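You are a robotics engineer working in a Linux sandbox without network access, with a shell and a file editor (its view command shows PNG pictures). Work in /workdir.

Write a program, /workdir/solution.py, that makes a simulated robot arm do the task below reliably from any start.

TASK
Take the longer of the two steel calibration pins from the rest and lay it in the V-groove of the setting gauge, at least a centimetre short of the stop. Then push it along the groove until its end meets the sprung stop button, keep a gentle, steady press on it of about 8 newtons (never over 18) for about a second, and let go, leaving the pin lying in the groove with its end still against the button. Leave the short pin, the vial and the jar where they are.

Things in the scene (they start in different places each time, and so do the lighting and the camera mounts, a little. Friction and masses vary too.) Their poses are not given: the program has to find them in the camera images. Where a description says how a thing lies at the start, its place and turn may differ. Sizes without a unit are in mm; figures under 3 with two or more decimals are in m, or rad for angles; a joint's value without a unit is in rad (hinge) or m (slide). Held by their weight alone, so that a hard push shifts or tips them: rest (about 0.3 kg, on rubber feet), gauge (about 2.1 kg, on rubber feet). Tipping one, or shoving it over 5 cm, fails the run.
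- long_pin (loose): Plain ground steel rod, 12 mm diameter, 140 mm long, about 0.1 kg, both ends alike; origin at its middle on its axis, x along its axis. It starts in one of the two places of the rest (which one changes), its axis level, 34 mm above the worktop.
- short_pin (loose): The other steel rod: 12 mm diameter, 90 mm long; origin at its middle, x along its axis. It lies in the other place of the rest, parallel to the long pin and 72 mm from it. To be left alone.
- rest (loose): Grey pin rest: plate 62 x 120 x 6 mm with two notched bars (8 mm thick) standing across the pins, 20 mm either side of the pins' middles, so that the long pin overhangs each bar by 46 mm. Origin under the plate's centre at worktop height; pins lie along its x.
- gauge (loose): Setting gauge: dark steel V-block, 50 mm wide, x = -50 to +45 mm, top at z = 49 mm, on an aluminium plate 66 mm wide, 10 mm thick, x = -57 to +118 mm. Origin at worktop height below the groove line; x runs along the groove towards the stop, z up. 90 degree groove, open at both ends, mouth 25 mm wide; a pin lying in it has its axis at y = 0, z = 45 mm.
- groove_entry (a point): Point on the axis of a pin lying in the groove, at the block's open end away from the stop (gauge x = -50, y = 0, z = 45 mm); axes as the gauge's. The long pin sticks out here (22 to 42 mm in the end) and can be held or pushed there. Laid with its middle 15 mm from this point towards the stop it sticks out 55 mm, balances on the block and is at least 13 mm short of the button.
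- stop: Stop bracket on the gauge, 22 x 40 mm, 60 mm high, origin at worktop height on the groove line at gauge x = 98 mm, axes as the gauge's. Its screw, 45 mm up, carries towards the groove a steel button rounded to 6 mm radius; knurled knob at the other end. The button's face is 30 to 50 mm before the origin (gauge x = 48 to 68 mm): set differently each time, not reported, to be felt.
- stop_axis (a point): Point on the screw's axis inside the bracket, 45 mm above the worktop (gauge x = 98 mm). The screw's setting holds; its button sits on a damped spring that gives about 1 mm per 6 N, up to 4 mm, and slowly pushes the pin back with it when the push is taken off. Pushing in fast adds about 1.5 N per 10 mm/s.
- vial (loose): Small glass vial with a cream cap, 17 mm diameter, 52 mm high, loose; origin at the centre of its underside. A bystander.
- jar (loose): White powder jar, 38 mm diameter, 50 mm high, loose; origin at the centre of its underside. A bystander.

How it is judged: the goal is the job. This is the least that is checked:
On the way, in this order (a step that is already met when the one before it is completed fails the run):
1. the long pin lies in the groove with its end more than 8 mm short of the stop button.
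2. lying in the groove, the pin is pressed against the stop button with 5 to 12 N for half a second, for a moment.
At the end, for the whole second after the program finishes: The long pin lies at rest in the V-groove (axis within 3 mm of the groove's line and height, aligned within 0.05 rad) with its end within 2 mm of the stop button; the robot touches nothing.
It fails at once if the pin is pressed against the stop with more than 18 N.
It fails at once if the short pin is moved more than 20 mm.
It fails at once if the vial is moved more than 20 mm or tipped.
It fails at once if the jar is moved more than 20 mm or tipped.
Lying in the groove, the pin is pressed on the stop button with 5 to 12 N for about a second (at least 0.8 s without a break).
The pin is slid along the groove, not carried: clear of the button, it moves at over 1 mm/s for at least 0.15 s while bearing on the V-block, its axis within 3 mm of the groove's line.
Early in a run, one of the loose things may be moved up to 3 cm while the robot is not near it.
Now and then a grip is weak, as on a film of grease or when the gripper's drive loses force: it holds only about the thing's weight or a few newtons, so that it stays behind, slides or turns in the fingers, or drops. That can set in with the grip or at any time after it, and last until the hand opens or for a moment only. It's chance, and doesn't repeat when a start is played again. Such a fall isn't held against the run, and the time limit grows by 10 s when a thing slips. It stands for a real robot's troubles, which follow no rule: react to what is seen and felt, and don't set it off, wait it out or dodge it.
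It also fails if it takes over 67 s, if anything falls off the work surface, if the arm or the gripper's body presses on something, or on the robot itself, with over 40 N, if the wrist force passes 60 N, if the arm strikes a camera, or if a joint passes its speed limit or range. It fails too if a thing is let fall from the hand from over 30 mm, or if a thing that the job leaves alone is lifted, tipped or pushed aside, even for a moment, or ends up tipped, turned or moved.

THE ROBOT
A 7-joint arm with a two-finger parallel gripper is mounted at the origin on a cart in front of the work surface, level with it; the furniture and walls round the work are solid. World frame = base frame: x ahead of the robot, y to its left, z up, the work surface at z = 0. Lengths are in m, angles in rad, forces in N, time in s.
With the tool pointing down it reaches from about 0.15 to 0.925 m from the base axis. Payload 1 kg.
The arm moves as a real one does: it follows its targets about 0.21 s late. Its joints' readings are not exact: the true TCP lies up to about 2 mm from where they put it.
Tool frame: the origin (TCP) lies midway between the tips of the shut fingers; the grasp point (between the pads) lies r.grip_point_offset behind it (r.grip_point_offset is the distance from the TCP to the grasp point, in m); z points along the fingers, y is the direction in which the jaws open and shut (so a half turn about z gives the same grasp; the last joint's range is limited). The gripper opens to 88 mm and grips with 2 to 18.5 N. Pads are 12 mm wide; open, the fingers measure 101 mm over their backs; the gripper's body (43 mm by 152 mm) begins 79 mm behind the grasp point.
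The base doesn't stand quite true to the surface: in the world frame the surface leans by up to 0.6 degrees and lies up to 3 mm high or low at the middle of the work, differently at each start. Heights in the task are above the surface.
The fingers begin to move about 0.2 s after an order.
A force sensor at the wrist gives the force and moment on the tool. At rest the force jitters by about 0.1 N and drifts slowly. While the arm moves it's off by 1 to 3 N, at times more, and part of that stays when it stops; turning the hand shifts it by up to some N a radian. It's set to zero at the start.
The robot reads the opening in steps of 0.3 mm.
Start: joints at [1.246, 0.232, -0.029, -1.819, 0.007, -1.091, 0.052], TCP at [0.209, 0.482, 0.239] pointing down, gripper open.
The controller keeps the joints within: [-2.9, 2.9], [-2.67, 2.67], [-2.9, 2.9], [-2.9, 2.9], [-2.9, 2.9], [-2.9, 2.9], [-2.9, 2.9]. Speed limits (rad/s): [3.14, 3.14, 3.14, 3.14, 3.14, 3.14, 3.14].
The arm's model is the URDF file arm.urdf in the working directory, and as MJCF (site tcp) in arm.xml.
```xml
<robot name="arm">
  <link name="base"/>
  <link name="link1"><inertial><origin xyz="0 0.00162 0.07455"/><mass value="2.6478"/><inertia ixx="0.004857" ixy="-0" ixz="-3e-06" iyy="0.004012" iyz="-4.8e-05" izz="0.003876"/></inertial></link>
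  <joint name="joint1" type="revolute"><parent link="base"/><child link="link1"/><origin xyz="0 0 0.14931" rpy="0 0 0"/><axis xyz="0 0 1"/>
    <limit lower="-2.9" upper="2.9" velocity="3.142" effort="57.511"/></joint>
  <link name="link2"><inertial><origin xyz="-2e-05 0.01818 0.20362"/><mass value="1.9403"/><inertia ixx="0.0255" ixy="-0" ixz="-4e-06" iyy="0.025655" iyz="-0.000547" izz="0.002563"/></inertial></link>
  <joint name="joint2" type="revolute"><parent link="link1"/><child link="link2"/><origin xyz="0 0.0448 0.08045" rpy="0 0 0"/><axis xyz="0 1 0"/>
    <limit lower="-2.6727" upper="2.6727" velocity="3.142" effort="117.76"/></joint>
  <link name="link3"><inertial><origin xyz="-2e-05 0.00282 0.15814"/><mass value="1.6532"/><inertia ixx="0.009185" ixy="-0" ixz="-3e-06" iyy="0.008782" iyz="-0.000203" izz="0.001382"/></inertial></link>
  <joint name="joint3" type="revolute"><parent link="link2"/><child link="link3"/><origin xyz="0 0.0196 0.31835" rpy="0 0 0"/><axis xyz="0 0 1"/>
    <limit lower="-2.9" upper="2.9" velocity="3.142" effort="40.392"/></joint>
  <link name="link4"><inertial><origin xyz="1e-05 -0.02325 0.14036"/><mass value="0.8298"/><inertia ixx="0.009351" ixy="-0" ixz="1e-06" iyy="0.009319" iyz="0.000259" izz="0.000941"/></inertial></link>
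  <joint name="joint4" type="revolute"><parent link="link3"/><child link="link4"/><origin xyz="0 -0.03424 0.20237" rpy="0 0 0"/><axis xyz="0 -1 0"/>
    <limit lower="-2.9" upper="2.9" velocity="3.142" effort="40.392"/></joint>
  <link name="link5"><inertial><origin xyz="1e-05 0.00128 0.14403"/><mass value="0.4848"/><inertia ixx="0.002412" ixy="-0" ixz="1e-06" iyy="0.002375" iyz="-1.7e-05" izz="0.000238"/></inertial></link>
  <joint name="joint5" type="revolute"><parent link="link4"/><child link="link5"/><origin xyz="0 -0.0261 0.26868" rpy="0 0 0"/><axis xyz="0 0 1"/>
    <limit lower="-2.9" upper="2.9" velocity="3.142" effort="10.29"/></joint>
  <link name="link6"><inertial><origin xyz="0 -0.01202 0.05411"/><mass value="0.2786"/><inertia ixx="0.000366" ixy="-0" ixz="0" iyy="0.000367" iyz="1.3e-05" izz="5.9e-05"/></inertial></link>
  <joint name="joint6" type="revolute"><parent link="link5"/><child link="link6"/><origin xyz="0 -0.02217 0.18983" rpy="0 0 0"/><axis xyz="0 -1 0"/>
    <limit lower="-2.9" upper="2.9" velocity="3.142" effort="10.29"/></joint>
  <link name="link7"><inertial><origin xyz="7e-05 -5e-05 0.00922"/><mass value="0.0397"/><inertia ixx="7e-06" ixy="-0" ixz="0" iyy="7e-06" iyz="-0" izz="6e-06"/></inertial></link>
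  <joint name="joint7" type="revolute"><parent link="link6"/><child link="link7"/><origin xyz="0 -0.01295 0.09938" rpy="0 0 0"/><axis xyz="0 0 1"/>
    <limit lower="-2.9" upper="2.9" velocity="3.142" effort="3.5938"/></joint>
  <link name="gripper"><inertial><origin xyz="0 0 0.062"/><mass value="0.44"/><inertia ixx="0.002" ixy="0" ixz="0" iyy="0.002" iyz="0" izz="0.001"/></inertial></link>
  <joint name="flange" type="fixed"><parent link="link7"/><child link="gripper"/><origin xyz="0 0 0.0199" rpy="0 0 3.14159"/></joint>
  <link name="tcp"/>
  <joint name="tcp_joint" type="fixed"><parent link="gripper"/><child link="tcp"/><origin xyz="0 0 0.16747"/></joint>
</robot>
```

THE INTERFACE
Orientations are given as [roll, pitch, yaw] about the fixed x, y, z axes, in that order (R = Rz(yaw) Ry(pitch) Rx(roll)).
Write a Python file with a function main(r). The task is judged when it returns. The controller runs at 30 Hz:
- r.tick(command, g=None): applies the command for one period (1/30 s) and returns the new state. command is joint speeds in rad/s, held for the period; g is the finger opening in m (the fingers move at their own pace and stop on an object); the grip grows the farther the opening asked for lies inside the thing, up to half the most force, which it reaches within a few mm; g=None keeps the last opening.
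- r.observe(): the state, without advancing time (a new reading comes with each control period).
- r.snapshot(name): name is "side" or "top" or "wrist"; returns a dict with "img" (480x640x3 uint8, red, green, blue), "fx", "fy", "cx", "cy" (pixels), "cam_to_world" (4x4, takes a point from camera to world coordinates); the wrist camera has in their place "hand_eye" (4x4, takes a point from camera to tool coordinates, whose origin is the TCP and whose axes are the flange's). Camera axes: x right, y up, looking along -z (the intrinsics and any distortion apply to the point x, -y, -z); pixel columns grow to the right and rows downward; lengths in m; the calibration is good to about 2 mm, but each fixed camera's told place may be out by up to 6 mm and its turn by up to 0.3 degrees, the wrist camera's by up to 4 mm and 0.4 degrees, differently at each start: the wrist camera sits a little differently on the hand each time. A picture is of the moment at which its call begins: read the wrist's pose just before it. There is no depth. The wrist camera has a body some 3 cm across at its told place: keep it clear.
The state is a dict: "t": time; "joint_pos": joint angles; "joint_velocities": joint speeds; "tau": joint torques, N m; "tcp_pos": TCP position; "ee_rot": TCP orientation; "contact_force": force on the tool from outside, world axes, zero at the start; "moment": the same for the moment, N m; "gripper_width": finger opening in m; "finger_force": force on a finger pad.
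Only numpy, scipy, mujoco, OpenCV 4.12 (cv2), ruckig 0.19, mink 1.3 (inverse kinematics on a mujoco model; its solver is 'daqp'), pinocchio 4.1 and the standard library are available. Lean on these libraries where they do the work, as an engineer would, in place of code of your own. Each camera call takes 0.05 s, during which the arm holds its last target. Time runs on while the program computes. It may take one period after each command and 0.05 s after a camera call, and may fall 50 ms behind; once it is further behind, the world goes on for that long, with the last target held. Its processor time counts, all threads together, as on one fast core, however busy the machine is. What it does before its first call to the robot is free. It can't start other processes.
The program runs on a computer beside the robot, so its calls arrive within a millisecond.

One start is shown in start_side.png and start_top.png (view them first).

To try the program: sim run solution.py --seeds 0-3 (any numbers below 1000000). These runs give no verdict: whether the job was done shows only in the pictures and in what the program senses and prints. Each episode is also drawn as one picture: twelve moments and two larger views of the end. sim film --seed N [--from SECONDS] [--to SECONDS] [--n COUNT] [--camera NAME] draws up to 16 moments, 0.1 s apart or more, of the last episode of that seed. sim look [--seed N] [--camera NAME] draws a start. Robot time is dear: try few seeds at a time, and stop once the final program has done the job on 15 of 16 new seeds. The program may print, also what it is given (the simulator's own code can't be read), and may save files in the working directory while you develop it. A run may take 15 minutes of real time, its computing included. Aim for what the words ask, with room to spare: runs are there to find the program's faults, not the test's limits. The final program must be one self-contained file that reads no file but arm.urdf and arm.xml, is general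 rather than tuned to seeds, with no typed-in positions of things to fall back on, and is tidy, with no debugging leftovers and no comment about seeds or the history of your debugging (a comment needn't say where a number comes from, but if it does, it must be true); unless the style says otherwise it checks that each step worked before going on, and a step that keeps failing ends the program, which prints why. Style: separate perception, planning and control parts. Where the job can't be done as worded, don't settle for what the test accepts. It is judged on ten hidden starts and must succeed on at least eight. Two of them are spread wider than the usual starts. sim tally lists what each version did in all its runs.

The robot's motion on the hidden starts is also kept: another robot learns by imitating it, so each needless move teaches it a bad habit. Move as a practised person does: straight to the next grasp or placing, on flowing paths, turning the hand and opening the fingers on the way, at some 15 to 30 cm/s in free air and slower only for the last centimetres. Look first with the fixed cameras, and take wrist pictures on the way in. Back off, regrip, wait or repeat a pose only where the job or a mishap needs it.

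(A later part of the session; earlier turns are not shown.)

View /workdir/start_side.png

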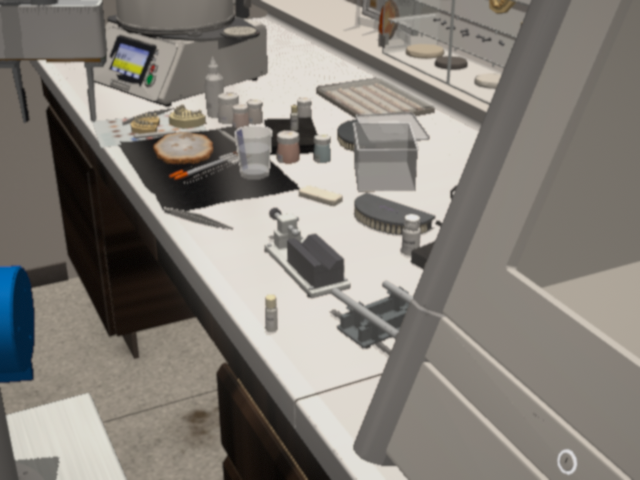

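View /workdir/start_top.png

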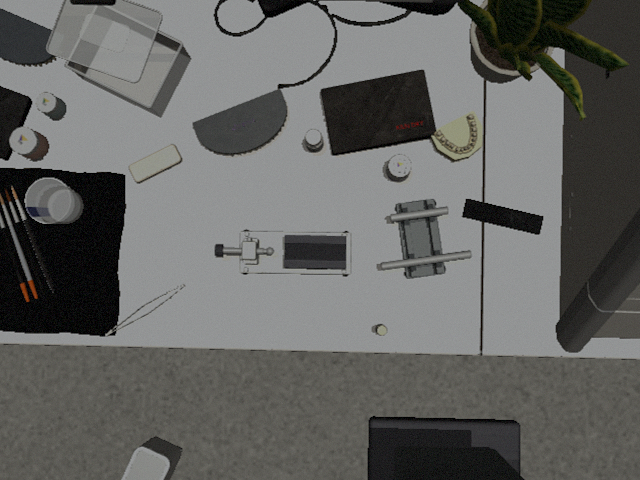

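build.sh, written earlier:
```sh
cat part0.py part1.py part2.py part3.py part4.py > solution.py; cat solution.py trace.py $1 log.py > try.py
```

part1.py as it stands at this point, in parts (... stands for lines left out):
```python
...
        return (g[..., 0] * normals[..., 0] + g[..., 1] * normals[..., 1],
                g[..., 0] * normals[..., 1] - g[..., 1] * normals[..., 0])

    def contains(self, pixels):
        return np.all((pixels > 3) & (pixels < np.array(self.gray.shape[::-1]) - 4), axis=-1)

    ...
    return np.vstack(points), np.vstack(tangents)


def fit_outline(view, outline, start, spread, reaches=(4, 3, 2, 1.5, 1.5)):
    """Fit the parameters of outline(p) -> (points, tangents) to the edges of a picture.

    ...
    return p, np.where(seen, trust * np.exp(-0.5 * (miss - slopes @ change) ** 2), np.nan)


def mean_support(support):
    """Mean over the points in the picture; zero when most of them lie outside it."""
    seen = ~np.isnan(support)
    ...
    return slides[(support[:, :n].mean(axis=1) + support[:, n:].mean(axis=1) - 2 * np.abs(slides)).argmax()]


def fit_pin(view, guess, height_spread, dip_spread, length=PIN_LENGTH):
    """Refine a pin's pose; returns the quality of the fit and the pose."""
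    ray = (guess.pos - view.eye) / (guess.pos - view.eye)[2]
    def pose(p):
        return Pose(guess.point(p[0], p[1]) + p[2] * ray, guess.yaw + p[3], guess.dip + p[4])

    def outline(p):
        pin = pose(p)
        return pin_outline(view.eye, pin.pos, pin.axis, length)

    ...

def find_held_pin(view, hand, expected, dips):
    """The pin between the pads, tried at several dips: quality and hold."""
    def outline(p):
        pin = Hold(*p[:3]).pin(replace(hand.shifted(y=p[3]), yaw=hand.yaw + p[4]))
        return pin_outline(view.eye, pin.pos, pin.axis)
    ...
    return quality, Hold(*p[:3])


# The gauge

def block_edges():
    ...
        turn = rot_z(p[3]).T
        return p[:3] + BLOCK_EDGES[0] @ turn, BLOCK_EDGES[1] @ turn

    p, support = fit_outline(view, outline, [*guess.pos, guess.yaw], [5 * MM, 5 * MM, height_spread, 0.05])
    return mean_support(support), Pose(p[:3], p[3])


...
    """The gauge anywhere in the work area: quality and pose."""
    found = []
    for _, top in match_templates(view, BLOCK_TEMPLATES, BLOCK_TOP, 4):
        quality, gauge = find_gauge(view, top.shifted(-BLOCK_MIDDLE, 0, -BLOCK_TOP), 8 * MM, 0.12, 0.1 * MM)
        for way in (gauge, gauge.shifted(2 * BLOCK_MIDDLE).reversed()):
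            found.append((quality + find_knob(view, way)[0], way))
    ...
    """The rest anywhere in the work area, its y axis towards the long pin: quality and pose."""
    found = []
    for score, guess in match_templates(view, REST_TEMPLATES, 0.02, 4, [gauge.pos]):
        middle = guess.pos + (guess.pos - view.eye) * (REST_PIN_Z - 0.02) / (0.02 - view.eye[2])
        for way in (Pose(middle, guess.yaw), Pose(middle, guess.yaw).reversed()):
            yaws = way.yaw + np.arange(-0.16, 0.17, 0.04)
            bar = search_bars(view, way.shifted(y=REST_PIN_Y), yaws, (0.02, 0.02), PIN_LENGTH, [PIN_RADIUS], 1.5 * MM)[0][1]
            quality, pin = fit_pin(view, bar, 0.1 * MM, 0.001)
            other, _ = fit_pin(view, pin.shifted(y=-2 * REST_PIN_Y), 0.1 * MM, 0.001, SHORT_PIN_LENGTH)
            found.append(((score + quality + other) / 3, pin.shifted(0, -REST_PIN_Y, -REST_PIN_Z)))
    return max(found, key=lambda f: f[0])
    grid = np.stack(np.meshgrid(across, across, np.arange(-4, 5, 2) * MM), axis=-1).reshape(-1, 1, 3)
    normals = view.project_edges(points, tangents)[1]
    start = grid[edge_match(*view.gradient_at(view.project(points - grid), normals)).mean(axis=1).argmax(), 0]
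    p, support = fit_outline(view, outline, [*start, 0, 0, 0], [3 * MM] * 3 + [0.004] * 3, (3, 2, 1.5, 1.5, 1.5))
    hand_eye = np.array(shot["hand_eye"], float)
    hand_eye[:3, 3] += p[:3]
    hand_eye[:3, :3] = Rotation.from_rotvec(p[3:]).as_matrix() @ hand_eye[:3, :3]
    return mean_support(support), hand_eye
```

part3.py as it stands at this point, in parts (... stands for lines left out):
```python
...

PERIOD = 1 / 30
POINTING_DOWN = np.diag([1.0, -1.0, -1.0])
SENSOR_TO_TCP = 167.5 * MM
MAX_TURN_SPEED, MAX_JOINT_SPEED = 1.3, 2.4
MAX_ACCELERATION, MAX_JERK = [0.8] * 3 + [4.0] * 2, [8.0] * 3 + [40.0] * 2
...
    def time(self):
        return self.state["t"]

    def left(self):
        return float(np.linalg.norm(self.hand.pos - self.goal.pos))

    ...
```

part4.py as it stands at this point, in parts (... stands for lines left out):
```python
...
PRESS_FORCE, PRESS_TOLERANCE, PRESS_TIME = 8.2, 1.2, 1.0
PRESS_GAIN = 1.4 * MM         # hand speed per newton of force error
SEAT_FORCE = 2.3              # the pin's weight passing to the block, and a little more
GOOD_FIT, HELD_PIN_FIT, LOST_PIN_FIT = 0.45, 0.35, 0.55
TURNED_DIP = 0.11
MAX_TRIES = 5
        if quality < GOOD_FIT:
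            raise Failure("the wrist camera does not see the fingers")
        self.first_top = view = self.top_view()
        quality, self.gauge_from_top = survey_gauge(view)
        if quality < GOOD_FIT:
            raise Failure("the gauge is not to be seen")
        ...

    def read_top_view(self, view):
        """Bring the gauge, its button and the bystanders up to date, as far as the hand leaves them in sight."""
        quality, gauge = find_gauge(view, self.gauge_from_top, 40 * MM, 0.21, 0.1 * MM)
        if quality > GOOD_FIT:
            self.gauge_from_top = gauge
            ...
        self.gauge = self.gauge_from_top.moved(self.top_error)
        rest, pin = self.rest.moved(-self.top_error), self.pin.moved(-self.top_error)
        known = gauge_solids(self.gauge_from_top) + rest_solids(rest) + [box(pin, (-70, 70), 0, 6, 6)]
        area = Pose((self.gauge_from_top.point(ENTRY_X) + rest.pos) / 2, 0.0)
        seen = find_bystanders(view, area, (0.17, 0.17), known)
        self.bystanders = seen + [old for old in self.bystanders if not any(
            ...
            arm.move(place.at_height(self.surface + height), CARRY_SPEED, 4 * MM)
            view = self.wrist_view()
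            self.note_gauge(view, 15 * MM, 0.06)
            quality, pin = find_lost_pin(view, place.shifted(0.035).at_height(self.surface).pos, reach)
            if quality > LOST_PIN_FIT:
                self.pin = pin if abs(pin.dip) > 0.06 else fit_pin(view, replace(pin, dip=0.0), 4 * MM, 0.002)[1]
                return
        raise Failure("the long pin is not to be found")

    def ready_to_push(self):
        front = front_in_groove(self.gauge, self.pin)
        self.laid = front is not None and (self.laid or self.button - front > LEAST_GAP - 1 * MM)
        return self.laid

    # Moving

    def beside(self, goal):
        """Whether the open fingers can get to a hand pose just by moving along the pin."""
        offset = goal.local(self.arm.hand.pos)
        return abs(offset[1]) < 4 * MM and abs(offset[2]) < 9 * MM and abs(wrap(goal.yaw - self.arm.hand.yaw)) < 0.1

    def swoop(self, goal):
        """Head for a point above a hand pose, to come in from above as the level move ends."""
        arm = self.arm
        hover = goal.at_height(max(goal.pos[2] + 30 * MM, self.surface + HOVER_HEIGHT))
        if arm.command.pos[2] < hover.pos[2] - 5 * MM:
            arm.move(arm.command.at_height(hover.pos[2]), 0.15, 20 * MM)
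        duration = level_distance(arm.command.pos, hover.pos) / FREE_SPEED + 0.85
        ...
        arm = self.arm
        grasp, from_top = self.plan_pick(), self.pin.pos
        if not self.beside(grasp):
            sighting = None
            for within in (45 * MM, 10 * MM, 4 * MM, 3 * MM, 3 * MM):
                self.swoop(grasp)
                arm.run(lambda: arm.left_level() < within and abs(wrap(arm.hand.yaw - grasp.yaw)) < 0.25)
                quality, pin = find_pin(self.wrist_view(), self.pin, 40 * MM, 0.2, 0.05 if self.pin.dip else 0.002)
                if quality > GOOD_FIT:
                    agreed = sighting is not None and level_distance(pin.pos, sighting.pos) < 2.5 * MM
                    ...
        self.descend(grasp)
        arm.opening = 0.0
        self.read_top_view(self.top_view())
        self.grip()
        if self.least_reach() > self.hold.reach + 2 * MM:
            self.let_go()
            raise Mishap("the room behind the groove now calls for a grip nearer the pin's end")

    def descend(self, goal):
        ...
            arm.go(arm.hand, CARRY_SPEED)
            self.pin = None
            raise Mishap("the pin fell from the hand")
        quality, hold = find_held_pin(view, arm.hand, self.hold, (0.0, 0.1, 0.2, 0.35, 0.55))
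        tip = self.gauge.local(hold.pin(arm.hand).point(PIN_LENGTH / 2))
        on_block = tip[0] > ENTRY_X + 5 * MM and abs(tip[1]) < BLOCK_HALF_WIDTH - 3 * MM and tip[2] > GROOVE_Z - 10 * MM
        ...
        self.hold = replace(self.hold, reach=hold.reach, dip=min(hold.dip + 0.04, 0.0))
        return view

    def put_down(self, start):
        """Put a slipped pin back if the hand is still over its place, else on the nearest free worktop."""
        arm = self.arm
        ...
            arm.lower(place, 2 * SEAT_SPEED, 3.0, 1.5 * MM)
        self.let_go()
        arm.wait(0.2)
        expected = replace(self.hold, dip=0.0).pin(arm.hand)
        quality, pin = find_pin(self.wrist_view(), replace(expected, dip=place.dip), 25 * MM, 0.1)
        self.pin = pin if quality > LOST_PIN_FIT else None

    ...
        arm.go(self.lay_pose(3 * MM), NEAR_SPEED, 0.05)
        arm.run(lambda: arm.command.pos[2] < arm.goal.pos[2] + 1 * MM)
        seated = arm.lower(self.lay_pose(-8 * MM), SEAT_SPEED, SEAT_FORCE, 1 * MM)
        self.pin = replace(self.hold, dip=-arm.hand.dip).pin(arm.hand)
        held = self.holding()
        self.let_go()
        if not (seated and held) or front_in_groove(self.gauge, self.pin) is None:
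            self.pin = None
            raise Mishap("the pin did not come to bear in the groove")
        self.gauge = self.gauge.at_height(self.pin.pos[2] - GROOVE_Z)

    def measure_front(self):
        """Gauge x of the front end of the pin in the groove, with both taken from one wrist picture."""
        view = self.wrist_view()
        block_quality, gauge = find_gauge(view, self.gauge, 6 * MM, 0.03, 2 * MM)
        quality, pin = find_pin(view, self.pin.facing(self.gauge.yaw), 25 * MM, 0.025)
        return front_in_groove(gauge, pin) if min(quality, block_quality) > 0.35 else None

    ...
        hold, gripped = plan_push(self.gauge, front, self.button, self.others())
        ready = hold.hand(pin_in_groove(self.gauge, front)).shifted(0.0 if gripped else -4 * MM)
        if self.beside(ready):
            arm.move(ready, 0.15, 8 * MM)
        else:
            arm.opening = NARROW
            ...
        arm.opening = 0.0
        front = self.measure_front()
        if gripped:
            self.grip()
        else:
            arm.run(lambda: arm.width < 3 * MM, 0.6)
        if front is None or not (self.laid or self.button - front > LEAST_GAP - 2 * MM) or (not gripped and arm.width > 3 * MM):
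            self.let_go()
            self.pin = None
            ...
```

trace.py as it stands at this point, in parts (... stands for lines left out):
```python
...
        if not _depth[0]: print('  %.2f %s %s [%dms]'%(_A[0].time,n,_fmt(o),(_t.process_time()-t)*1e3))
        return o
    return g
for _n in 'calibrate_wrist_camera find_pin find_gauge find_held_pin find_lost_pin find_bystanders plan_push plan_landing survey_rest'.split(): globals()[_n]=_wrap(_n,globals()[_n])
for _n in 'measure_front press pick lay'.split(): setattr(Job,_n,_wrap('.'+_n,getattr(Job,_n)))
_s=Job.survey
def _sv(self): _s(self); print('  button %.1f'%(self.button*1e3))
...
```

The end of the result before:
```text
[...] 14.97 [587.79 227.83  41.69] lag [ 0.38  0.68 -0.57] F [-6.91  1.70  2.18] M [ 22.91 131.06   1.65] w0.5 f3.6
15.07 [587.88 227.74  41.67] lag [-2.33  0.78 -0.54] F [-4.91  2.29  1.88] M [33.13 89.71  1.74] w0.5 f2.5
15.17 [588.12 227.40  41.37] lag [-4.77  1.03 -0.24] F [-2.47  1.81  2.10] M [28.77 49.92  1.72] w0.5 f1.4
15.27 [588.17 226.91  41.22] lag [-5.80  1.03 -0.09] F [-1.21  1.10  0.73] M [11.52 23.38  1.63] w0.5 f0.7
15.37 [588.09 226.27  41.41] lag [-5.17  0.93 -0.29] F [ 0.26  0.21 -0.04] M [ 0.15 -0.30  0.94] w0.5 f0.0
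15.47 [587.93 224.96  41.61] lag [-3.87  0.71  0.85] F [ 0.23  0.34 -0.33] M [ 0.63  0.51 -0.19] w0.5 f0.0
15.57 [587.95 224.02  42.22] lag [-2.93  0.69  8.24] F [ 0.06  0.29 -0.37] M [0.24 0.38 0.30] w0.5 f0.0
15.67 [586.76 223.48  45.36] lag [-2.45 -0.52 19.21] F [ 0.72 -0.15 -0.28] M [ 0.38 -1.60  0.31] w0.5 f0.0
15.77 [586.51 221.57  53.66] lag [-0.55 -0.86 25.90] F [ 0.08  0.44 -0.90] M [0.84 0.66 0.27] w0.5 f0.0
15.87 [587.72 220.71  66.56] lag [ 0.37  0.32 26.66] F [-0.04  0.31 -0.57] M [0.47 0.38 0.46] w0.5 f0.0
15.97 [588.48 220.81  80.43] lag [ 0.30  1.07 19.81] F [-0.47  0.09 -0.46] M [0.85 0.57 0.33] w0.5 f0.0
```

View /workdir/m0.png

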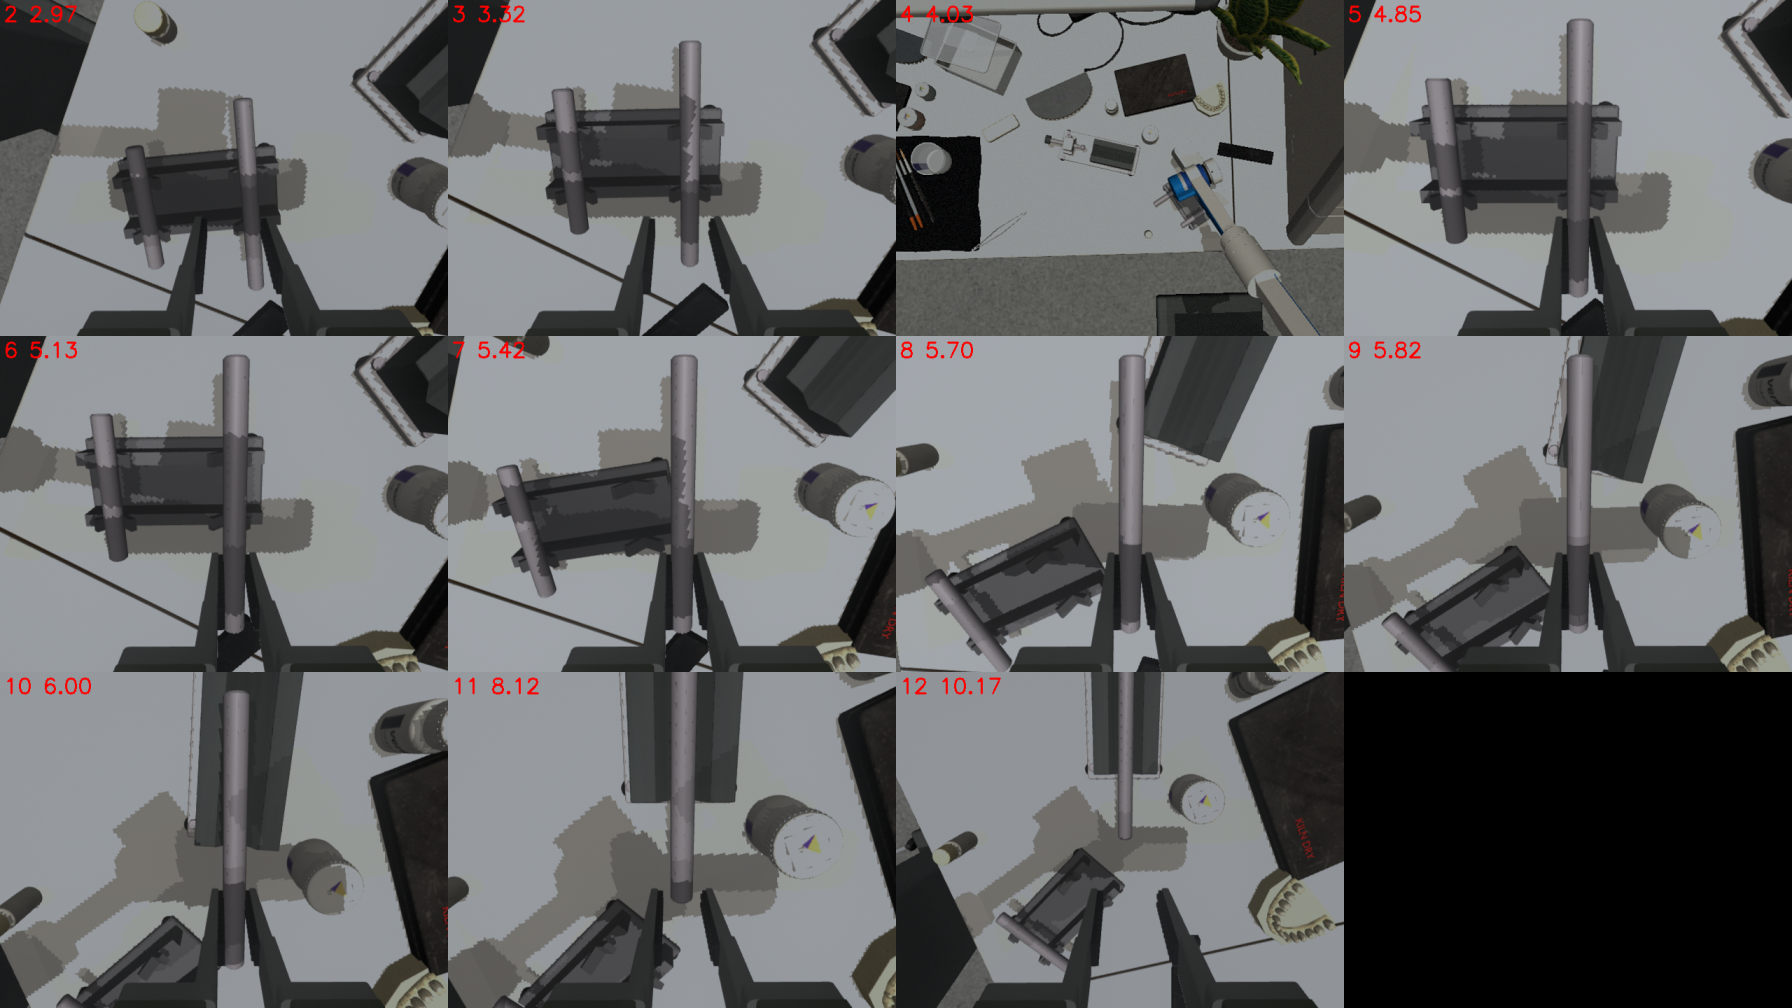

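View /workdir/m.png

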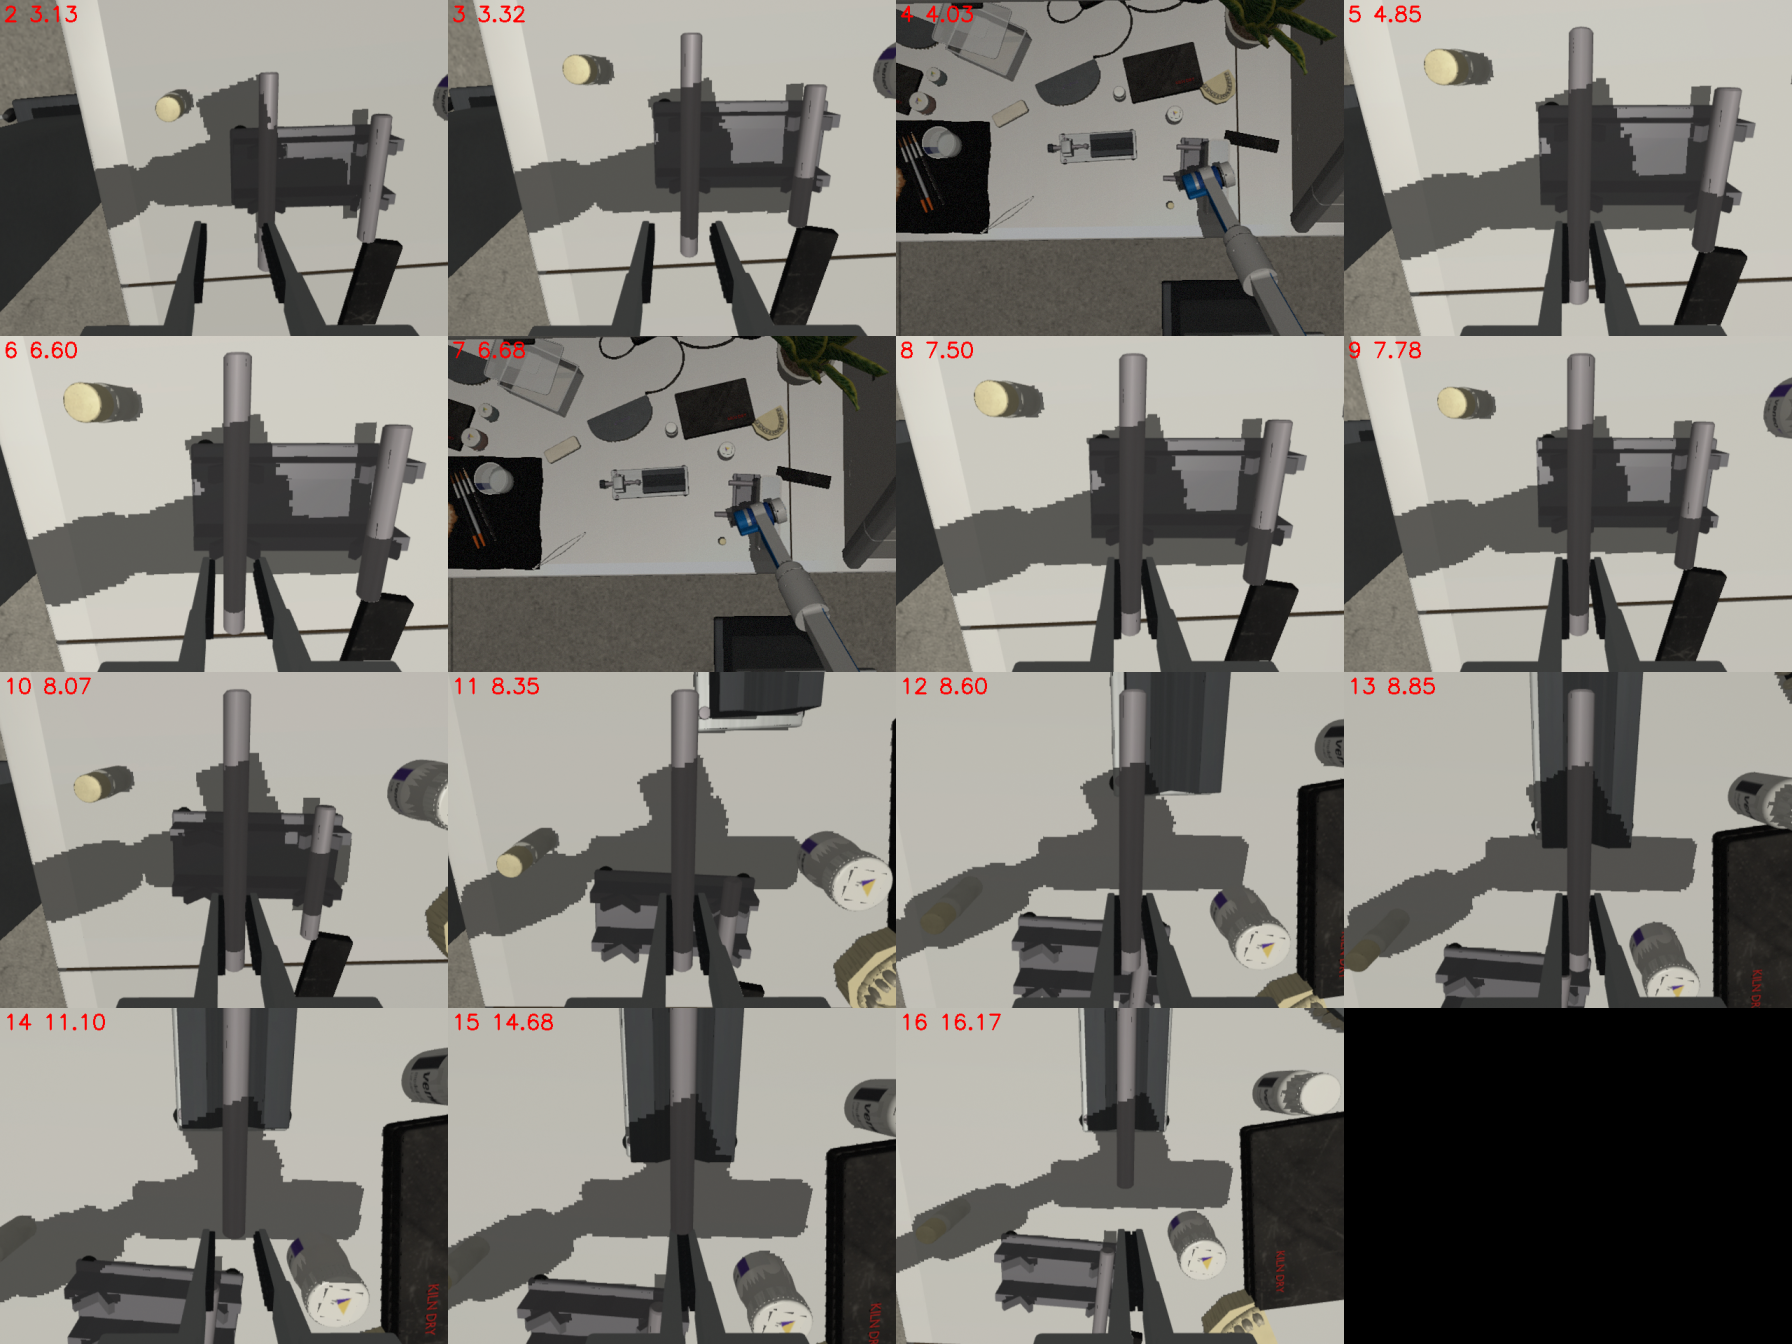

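```bash
cd /workdir; cat > ed.py <<'E'
class F:
    def __init__(s,n): s.n=n; s.s=open(n).read()
    def r(s,a,b):
        assert a in s.s,a; s.s=s.s.replace(a,b); return s
    def between(s,a,b,new):
        i=s.s.index(a); j=s.s.index(b,i); s.s=s.s[:i]+new+s.s[j:]; return s
    def w(s): open(s.n,'w').write(s.s)
E
python3 - <<'E'
from ed import F
f=F('part1.py')
f.between('def fit_outline','def mean_support','''def nearest_edges(view, pixels, normals, reach):
    """For each pixel, the distance along its normal to the likeliest edge, and the trust in that edge."""
    offsets = np.arange(-reach - 0.5, reach + 0.6, 0.5)
    across, along = view.gradient_at(pixels[:, None] + offsets[:, None] * normals[:, None], normals[:, None])
    size = np.abs(across)
    peaks = edge_match(across, along)[:, 1:-1] * (size[:, 1:-1] >= size[:, :-2]) * (size[:, 1:-1] > size[:, 2:])
    rows, k = np.arange(len(pixels)), (peaks * np.exp(-0.5 * (offsets[1:-1] / reach) ** 2)).argmax(axis=1)
    before, peak, after = size[rows, k], size[rows, k + 1], size[rows, k + 2]
    fraction = np.clip(0.25 * (after - before) / (np.abs(2 * peak - before - after) + 1e-9), -0.5, 0.5)
    return offsets[k + 1] + fraction, np.where(view.contains(pixels), peaks[rows, k], np.nan)


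def fit_outline(views, outline, start, spread, reaches=(4, 3, 2, 1.5, 1.5)):
    """Fit the parameters p of outline(eye, p) -> (points, tangents) to the edges in some pictures.

    spread is how far each parameter may lie from start; zero fixes it. Returns the parameters and,
    for each picture, how well each point lies on an edge, from 0 to 1 (NaN outside the picture).
    """
    steps = np.diag(np.asarray(spread, float))[np.nonzero(spread)]
    amounts = np.zeros(len(steps))
    for reach in reaches:
        p, rows = start + amounts @ steps, []
        for view in views:
            pixels, normals = view.project_edges(*outline(view.eye, p))
            moves = [view.project(outline(view.eye, p + 0.01 * step)[0]) - pixels for step in steps]
            rows.append((*nearest_edges(view, pixels, normals, reach), (np.array(moves) * normals).sum(axis=2).T / 0.01))
        miss, trust, slopes = (np.concatenate(part) for part in zip(*rows))
        change = np.zeros(len(steps))
        for _ in range(3):
            weighted = slopes.T * np.nan_to_num(trust) / (1 + ((miss - slopes @ change) / (reach / 3)) ** 2)
            change = np.linalg.solve(weighted @ slopes + np.eye(len(steps)), weighted @ miss - amounts)
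        amounts = amounts + change
    support = trust * np.exp(-0.5 * (miss - slopes @ change) ** 2)
    return start + amounts @ steps, support.reshape(len(views), -1)


''')
f.between('def fit_pin','# The gauge','''def fit_pin(views, guess, height_spread=0.0, dip_spread=0.0, length=PIN_LENGTH):
    """Refine a pin's pose; returns the quality of the fit and the pose."""
    ray = (guess.pos - views[0].eye) / (guess.pos - views[0].eye)[2]

    def pose(p):
        return Pose(guess.point(p[0], p[1]) + p[2] * ray, guess.yaw + p[3], guess.dip + p[4])

    def outline(eye, p):
        pin = pose(p)
        return pin_outline(eye, pin.pos, pin.axis, length)

    p, supports = fit_outline(views, outline, np.zeros(5), [5 * MM, 5 * MM, height_spread, 0.05, dip_spread])
    return float(np.mean([pin_quality(support) for support in supports])), pose(p)


def find_pin(view, guess, reach, turn, height_spread):
    """The long pin near a guess, and with the guess's dip, in a wrist picture: quality and pose."""
    yaws = guess.yaw + np.arange(-turn, turn + 1e-6, 0.025)
    bars = search_bars(view, guess, yaws, reach, PIN_LENGTH, [PIN_RADIUS], 1 * MM)
    fits = [fit_pin([view], bar, height_spread) for _, bar in bars[:2]]
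    pin = max(fits, key=lambda f: f[0])[1]
    fits.append(fit_pin([view], pin.shifted(best_slide(view, pin, 15 * MM)), height_spread))
    return max(fits, key=lambda f: f[0])


def find_lost_pin(view, centre, reach):
    """The long pin, lying or leaning anywhere round a point of the worktop: quality and pose."""
    fits = [(0.0, None)]
    for height, dips in ((PIN_RADIUS, [0.0]), (22 * MM, [0.0, -0.25, 0.25]), (42 * MM, [0.0, -0.4, 0.4])):
        bars = search_bars(view, Pose(centre + height * UP, 0.0), np.arange(0, np.pi, 0.04), (reach, reach),
                           PIN_LENGTH, [PIN_RADIUS], 1.5 * MM)
        for (_, bar), dip in product(bars[:4], dips):
            pin = fit_pin([view], replace(bar, dip=dip), 10 * MM, 0.1)[1]
            quality, pin = fit_pin([view], pin.shifted(best_slide(view, pin, 30 * MM)), 10 * MM, 0.1)
            low, high = sorted(pin.point(end * PIN_LENGTH / 2)[2] - centre[2] for end in (-1, 1))
            if -12 * MM < low and high < 95 * MM:
                fits.append((quality, pin))
    return max(fits, key=lambda f: f[0])


def find_held_pin(view, hand, hold):
    """How far the pin has turned down between the pads: quality and dip."""
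    def outline(eye, p):
        pin = replace(hold, dip=p[0]).pin(replace(hand.shifted(y=p[1]), yaw=hand.yaw + p[2]))
        return pin_outline(eye, pin.pos, pin.axis)

    fits = []
    for dip in (0.0, 0.07, 0.14, 0.22, 0.32, 0.45, 0.6):
        p, supports = fit_outline([view], outline, [dip, 0, 0], [0.05, 0.5 * MM, 0.02], (4, 2.5, 1.5))
        fits.append((pin_quality(supports[0]) - 0.1 * abs(p[0]), p[0]))
    return max(fits)


''')
f.r('''    def outline(p):
        turn = rot_z''','''    def outline(_, p):
        turn = rot_z''').r("p, support = fit_outline(view, outline, [*guess.pos","p, supports = fit_outline([view], outline, [*guess.pos").r("return mean_support(support), Pose(p[:3]","return mean_support(supports[0]), Pose(p[:3]")
f.r('''    def outline(p):
        turn = Rot''','''    def outline(_, p):
        turn = Rot''').r("p, support = fit_outline(view, outline, [*start","p, supports = fit_outline([view], outline, [*start").r("return mean_support(support), hand_eye","return mean_support(supports[0]), hand_eye")
f.r("0.12, 0.1 * MM)","0.12, 0.0)").r("fit_pin(view, bar, 0.1 * MM, 0.001)","fit_pin([view], bar)").r("fit_pin(view, pin.shifted(y=-2 * REST_PIN_Y), 0.1 * MM, 0.001, SHORT_PIN_LENGTH)","fit_pin([view], pin.shifted(y=-2 * REST_PIN_Y), length=SHORT_PIN_LENGTH)")
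f.r('''    def contains(self''','''    def seen_at_height(self, point, z):
        """Where the line of sight through a point meets a height."""
        return self.eye + (point - self.eye) * (z - self.eye[2]) / (point[2] - self.eye[2])

    def contains(self''')
f.r("middle = guess.pos + (guess.pos - view.eye) * (REST_PIN_Z - 0.02) / (0.02 - view.eye[2])","middle = view.seen_at_height(guess.pos, REST_PIN_Z)")
f.w()
F('part0.py').r("replace\n","replace\nfrom itertools import product\n").w()
f=F('part3.py')
f.r('''    def left(self):''','''    def skeleton(self):
        """Points along the arm, from the elbow to the gripper's body."""
        bodies = [self.joints.data.body(name).xpos for name in ("link4", "link5", "link6", "gripper")]
        chain = np.array([*bodies, self.hand.point(z=0.1)])
        return np.vstack([np.linspace(a, b, 4) for a, b in zip(chain, chain[1:])])

    def left(self):''').r("SENSOR_TO_TCP = 167.5 * MM","SENSOR_TO_TCP = 180 * MM").w()
f=F('part4.py')
f.r("0.21, 0.1 * MM)","0.21, 0.0)")
f.r('''        area = Pose((self.gauge_from_top''','''        known += [Solid(Pose(view.seen_at_height(point, VIAL_HEIGHT), 0.0), radius=80 * MM) for point in self.arm.skeleton()]
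        area = Pose((self.gauge_from_top''')
f.between("            quality, pin = find_lost_pin","    def ready_to_push",'''            quality, pin = find_lost_pin(view, place.shifted(0.035).at_height(self.surface).pos, reach)
            if quality > LOST_PIN_FIT:
                self.pin = self.settle(view, pin)
                return
        raise Failure("the long pin is not to be found")

    def settle(self, view, pin):
        """One picture says little of a pin's dip: take it from what the pin lies on, or from a second picture."""
        flat = Pose(view.seen_at_height(pin.pos, self.surface + PIN_RADIUS), pin.yaw)
        if clearance(gauge_solids(self.gauge) + rest_solids(self.rest), flat.world(PIN_UNDERSIDE)) > -3 * MM:
            return fit_pin([view], flat, 2 * MM)[1]
        in_groove = fit_pin([view], Pose(view.seen_at_height(pin.pos, self.gauge.pos[2] + GROOVE_Z), pin.yaw))[1]
        if front_in_groove(self.gauge, in_groove) is not None:
            return in_groove
        over = Pose(pin.pos, pin.yaw).facing(self.arm.hand.yaw).shifted(-SHORTEST_REACH)
        side = -np.sign(over.local(view.eye)[1])
        self.arm.move(over.shifted(y=side * 50 * MM).at_height(self.surface + 0.11), CARRY_SPEED, 5 * MM)
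        views = [view, self.wrist_view()]
        guesses = [Pose(view.seen_at_height(pin.pos, pin.pos[2] + rise), pin.yaw, pin.dip + dip)
                   for rise, dip in product((-6 * MM, 0.0, 6 * MM), (-0.2, -0.1, 0.0, 0.1, 0.2))]
        return max((fit_pin(views, guess, 10 * MM, 0.1) for guess in guesses), key=lambda f: f[0])[1]

''')
f.r("quality, pin = find_pin(self.wrist_view(), self.pin, 40 * MM, 0.2, 0.05 if self.pin.dip else 0.002)","quality, pin = find_pin(self.wrist_view(), self.pin, (reach, reach), turn, 4 * MM)")
f.r("            sighting = None\n","            sighting = None\n            reach, turn = (40 * MM, 0.2) if self.untouched else (15 * MM, 0.05)\n")
f.r('''        self.grip()
        if self.least''','''        self.grip()
        x, _, z = arm.hand.local(self.pin.pos)
        self.hold = Hold(x, z)
        if self.least''')
f.r("self.least_reach() > self.hold.reach + 2 * MM","self.least_reach() > max(self.hold.reach, SHORTEST_REACH) + 2.5 * MM")
f.between("        quality, hold = find_held_pin","    def put_down",'''        quality, dip = find_held_pin(view, arm.hand, self.hold)
        tip = self.gauge.local(replace(self.hold, dip=dip).pin(arm.hand).point(PIN_LENGTH / 2))
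        on_block = tip[0] > ENTRY_X + 5 * MM and abs(tip[1]) < BLOCK_HALF_WIDTH - 3 * MM and tip[2] > GROOVE_Z - 10 * MM
        if quality < HELD_PIN_FIT or (dip > TURNED_DIP and not on_block):
            self.put_down(start)
            raise Mishap("the pin slipped in the fingers")
        return view

''')
f.r('''        expected = replace(self.hold, dip=0.0).pin(arm.hand)
        quality, pin = find_pin(self.wrist_view(), replace(expected, dip=place.dip), 25 * MM, 0.1)''','''        quality, pin = find_pin(self.wrist_view(), self.hold.pin(arm.hand), (25 * MM, 10 * MM), 0.1, 4 * MM)''')
f.r("self.pin = replace(self.hold, dip=-arm.hand.dip).pin(arm.hand)","self.pin = self.hold.pin(arm.hand)")
f.r("self.gauge.at_height(self.pin.pos[2] - GROOVE_Z)","self.gauge.at_height(self.pin.pos[2] - GROOVE_Z + SEAT_GIVE)")
f.r("GOOD_FIT, HELD","SEAT_GIVE = 0.8 * MM          # how far the arm's joints have moved on when that force is felt\nGOOD_FIT, HELD")
f.r("quality, pin = find_pin(view, self.pin.facing(self.gauge.yaw), 25 * MM, 0.025)","expected = pin_in_groove(gauge, gauge.local(self.pin.pos)[0] + PIN_LENGTH / 2)\n        quality, pin = find_pin(view, expected, (25 * MM, 4 * MM), 0.0, 0.0)")
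f.r("arm.move(ready, 0.15, 8 * MM)","arm.move(ready, 0.15, 14 * MM)").r("arm.run(lambda: arm.width < 3 * MM, 0.6)","arm.run(lambda: arm.width < PIN_RADIUS, 0.7)").r("arm.width > 3 * MM)","arm.width > PIN_RADIUS)")
f.w()
E
sed -i "s/find_lost_pin find_by/find_lost_pin find_by/; s/'measure_front press pick lay'/'measure_front settle'/" trace.py
cat >> trace.py <<'E'
_sg=survey_gauge
survey_gauge=_wrap('survey_gauge',survey_gauge)
E
sh build.sh; sim run try.py --seeds 4-7
```

```text
seed 4: ran (14.82 s, 0.16 s of it while the program computed)
  peaks (forces smoothed over 0.04 s; joint_speed as a share of its limit): {'wrist_N': 9.35, 'joint_speed': 0.42}
  printed:
      0.03 calibrate_wrist_camera 0.6758  [31ms]
      0.12 survey_gauge 0.8598 P([569.7 311.7   0. ] 1.314 0.00) [87ms]
      0.12 survey_rest 0.6864 P([477.7 134.6   0. ] 5.258 0.00) [251ms]
      0.12 find_gauge 0.7921 P([569.7 311.7   0. ] 1.313 0.00) [11ms]
      0.12 find_bystanders S([623.6 219. ] 19) S([412.4 229. ] 8) [28ms]
      button 59.0
      2.96 find_pin 0.7452 P([515.6 152.3  36.3] 2.129 0.00) [35ms]
      3.31 find_pin 0.7996 P([515.9 152.6  36.4] 2.129 0.00) [19ms]
      4.06 find_gauge 0.7638 P([587.6 303.    0. ] 1.316 0.00) [11ms]
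      4.06 find_bystanders S([691.5 299.4] 19) S([624.  219.4] 19) S([411.5 228.2] 8) S([679.   69.4] 8) [27ms]
      4.88 find_held_pin 0.6805 0.0328 [27ms]
      5.16 find_held_pin 0.7117 0.0348 [15ms]
      5.44 find_held_pin 0.7468 0.0350 [19ms]
      5.72 find_held_pin 0.7254 0.0369 [18ms]
      5.84 find_held_pin 0.6766 0.0365 [47ms]
      5.84 find_gauge 0.5868 P([591.8 302.1   3. ] 1.315 0.00) [23ms]
      6.06 find_held_pin 0.6196 0.0394 [39ms]
      6.06 find_gauge 0.6395 P([592.  301.8   1.5] 1.314 0.00) [15ms]
      7.54 plan_push H(76.0 3.5 0.000) False [0ms]
      8.18 find_gauge 0.5885 P([592.3 301.8   1.3] 1.314 0.00) [3ms]
      8.18 find_pin 0.7142 P([584.6 273.6  46.3] 1.318 0.00) [8ms]
      8.18 .measure_front 0.0408 [20ms]
      11.99 find_gauge 0.5632 P([592.1 301.6   1.2] 1.314 0.00) [15ms]
      11.99 find_pin 0.6568 P([589.8 293.8  46.2] 1.319 0.00) [11ms]
      11.99 .measure_front 0.0618 [40ms]
      13.47 find_gauge 0.6456 P([592.  301.9   1.2] 1.315 0.00) [3ms]
      13.47 find_pin 0.4418 P([593.4 308.8  46.2] 1.314 0.00) [7ms]
      13.47 .measure_front 0.0770 [18ms]
    13.5 s: done, the pin lies in the groove against the button
    log runs/004_888.pkl
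seed 5: ran (18.53 s, 0.62 s of it while the program computed)
  peaks (forces smoothed over 0.04 s; joint_speed as a share of its limit): {'wrist_N': 8.85, 'joint_speed': 0.14}
  printed:
      0.03 calibrate_wrist_camera 0.7086  [43ms]
      0.12 survey_gauge 0.8764 P([528.3 315.5   0. ] 1.437 0.00) [69ms]
      0.12 survey_rest 0.6659 P([572. 168.   0.] 4.264 0.00) [170ms]
      0.12 find_gauge 0.8263 P([528.3 315.5   0. ] 1.437 0.00) [20ms]
      0.12 find_bystanders S([694.3 299.5] 19) S([619.3 264.5] 19) S([410.5 219.5] 8) S([714.3 163.3] 8) S([685.5  87. ] 8) [39ms]
      button 48.0
      3.12 find_pin 0.5722 P([607.4 151.4  32.3] 1.117 0.00) [23ms]
      3.38 find_pin 0.7039 P([607.9 151.6  31.3] 1.119 0.00) [27ms]
      4.16 find_gauge 0.8680 P([502.6 327.    0. ] 1.435 0.00) [20ms]
      4.16 find_bystanders S([620.2 267.8] 19) S([693.9 299.1] 19) S([410.2 224.1] 8) [51ms]
      4.97 find_held_pin 0.6742 0.0300 [20ms]
      5.26 find_held_pin 0.6293 0.0331 [15ms]
      5.54 find_held_pin 0.7193 0.0306 [27ms]
      5.83 find_held_pin 0.7421 0.0319 [15ms]
      6.04 find_held_pin 0.7863 0.0325 [19ms]
      6.04 find_gauge 0.5790 P([503.4 327.6   0.3] 1.433 0.00) [8ms]
      6.29 find_held_pin 0.7048 0.0334 [15ms]
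      6.29 find_gauge 0.5518 P([503.3 328.1   2. ] 1.432 0.00) [12ms]
    8.4 s: the pin did not come to bear in the groove
      9.88 find_gauge 0.7556 P([502.3 327.2  -1.7] 1.432 0.00) [7ms]
      9.88 find_lost_pin 0.8983 P([497.6 292.7  39.2] 1.428 0.14) [523ms]
      9.88 .settle P([497.3 291.3  43.3] 1.431 0.00) [3ms]
      9.88 plan_push H(76.0 3.5 0.000) False [0ms]
      12.25 find_gauge 0.5583 P([503.  326.8  -1.7] 1.432 0.00) [7ms]
      12.25 find_pin 0.8412 P([498.  291.1  43.3] 1.433 0.00) [7ms]
      12.25 .measure_front 0.0339 [22ms]
      15.73 find_gauge 0.5613 P([502.7 326.8  -1.6] 1.432 0.00) [7ms]
      15.73 find_pin 0.8451 P([500.3 308.   43.4] 1.430 0.00) [12ms]
      15.73 .measure_front 0.0510 [30ms]
      17.18 find_gauge 0.6687 P([502.7 327.1  -1.7] 1.432 0.00) [8ms]
      17.18 find_pin 0.8615 P([499.8 306.4  43.3] 1.432 0.00) [12ms]
      17.18 .measure_front 0.0492 [29ms]
    17.2 s: done, the pin lies in the groove against the button
    log runs/007_578.pkl
seed 6: ran (15.22 s, 0.12 s of it while the program computed)
  peaks (forces smoothed over 0.04 s; joint_speed as a share of its limit): {'wrist_N': 9.37, 'joint_speed': 0.32}
  printed:
      0.03 calibrate_wrist_camera 0.7323  [43ms]
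      0.12 survey_gauge 0.9071 P([439.9 291.9   0. ] 1.498 0.00) [75ms]
      0.12 survey_rest 0.6208 P([538.2 158.2   0. ] 5.254 0.00) [123ms]
      0.12 find_gauge 0.8705 P([439.9 291.9   0. ] 1.497 0.00) [12ms]
      0.12 find_bystanders S([634.7 206.4] 19) S([414.7 186.4] 8) [23ms]
      button 67.5
      3.02 find_pin 0.7347 P([568.7 180.3  35.4] 2.125 0.00) [27ms]
      3.21 find_pin 0.7537 P([568.9 180.5  35.4] 2.125 0.00) [23ms]
      3.92 find_gauge 0.8745 P([463.6 289.4   0. ] 1.496 0.00) [16ms]
      3.92 find_bystanders S([415.4 186.2] 8) [38ms]
      4.78 find_held_pin 0.6409 0.0361 [24ms]
      5.06 find_held_pin 0.6467 0.0411 [19ms]
      5.34 find_held_pin 0.6776 0.0398 [15ms]
      5.62 find_held_pin 0.7149 0.0394 [19ms]
      5.78 find_held_pin 0.7011 0.0431 [23ms]
      5.78 find_gauge 0.5633 P([462.9 292.8   4.1] 1.487 0.00) [7ms]
      5.99 find_held_pin 0.6627 0.0446 [19ms]
      5.99 find_gauge 0.6475 P([462.1 292.1   2.2] 1.486 0.00) [12ms]
      7.51 plan_push H(76.0 3.5 0.000) False [0ms]
      8.14 find_gauge 0.5610 P([462.4 291.9   1.8] 1.487 0.00) [7ms]
      8.14 find_pin 0.7765 P([460.  263.   46.8] 1.489 0.00) [11ms]
      8.14 .measure_front 0.0410 [33ms]
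      12.43 find_gauge 0.5586 P([462.2 291.7   1.9] 1.487 0.00) [4ms]
      12.43 find_pin 0.7233 P([462.1 291.2  46.9] 1.489 0.00) [7ms]
      12.43 .measure_front 0.0695 [19ms]
      13.88 find_gauge 0.6807 P([462.1 292.2   2.5] 1.488 0.00) [3ms]
      13.88 find_pin 0.7863 P([461.9 290.   47.5] 1.490 0.00) [7ms]
      13.88 .measure_front 0.0678 [18ms]
    13.9 s: done, the pin lies in the groove against the button
    log runs/005_583.pkl
seed 7: ran (17.33 s, 0.15 s of it while the program computed)
  peaks (forces smoothed over 0.04 s; joint_speed as a share of its limit): {'wrist_N': 8.73, 'joint_speed': 0.36}
  printed:
      0.03 calibrate_wrist_camera 0.7300  [43ms]
      0.12 survey_gauge 0.8387 P([589.5 294.9   0. ] 1.406 0.00) [76ms]
      0.12 survey_rest 0.6763 P([511.1 135.    0. ] 5.076 0.00) [179ms]
      0.12 find_gauge 0.7763 P([589.5 294.9   0. ] 1.404 0.00) [19ms]
      0.12 find_bystanders S([698.7 299. ] 19) S([638.7 167.8] 19) S([432.4 251.5] 8) [39ms]
      button 53.0
      3.05 find_pin 0.8090 P([539.2 147.6  33.4] 1.953 0.00) [27ms]
      3.23 find_pin 0.7993 P([539.4 147.7  33.5] 1.953 0.00) [31ms]
      4.02 find_gauge 0.7878 P([575.6 287.4   0. ] 1.407 0.00) [17ms]
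      4.02 find_bystanders S([645.6 161.2] 19) S([433.1 252.4] 8) [40ms]
      4.83 find_held_pin 0.6512 0.1555 [18ms]
      6.62 find_pin 0.8441 P([539.5 147.6  33.5] 1.953 -0.00) [15ms]
    6.6 s: the pin slipped in the fingers
      6.70 find_gauge 0.7814 P([575.6 287.3   0. ] 1.405 0.00) [15ms]
      6.70 find_bystanders S([645.6 161.2] 19) S([698.1 298.7] 19) S([433.1 252.4] 8) [39ms]
      7.48 find_held_pin 0.7403 0.0306 [25ms]
      7.77 find_held_pin 0.7400 0.0293 [23ms]
      8.05 find_held_pin 0.7850 0.0281 [23ms]
      8.27 find_held_pin 0.7419 0.0278 [23ms]
      8.27 find_gauge 0.2822 P([573.1 285.8  -3.3] 1.463 0.00) [11ms]
      8.48 find_held_pin 0.7440 0.0264 [27ms]
      8.48 find_gauge 0.5963 P([572.9 287.4   0.6] 1.399 0.00) [22ms]
      8.63 find_held_pin 0.7568 0.0325 [15ms]
      8.63 find_gauge 0.6478 P([572.8 287.4   0.7] 1.399 0.00) [12ms]
      10.28 plan_push H(76.0 3.5 0.000) False [2ms]
      10.92 find_gauge 0.5209 P([573.1 287.3   0.2] 1.399 0.00) [7ms]
      10.92 find_pin 0.7351 P([567.6 256.1  45.2] 1.403 0.00) [12ms]
      10.92 .measure_front 0.0384 [28ms]
      14.50 find_gauge 0.5275 P([573.  287.3   0.2] 1.399 0.00) [8ms]
      14.50 find_pin 0.6718 P([570.7 273.1  45.2] 1.398 0.00) [15ms]
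      14.50 .measure_front 0.0557 [36ms]
      15.98 find_gauge 0.6472 P([572.9 287.3   0.4] 1.398 0.00) [8ms]
      15.98 find_pin 0.8259 P([570.4 271.8  45.4] 1.398 0.00) [11ms]
      15.98 .measure_front 0.0543 [26ms]
    16.0 s: done, the pin lies in the groove against the button
    log runs/006_825.pkl
seed 4 drawn, picture: /workdir/pics/film_11_4.png
seed 5 drawn, picture: /workdir/pics/film_11_5.png
seed 6 drawn, picture: /workdir/pics/film_11_6.png
seed 7 drawn, picture: /workdir/pics/film_11_7.png
4 run
```

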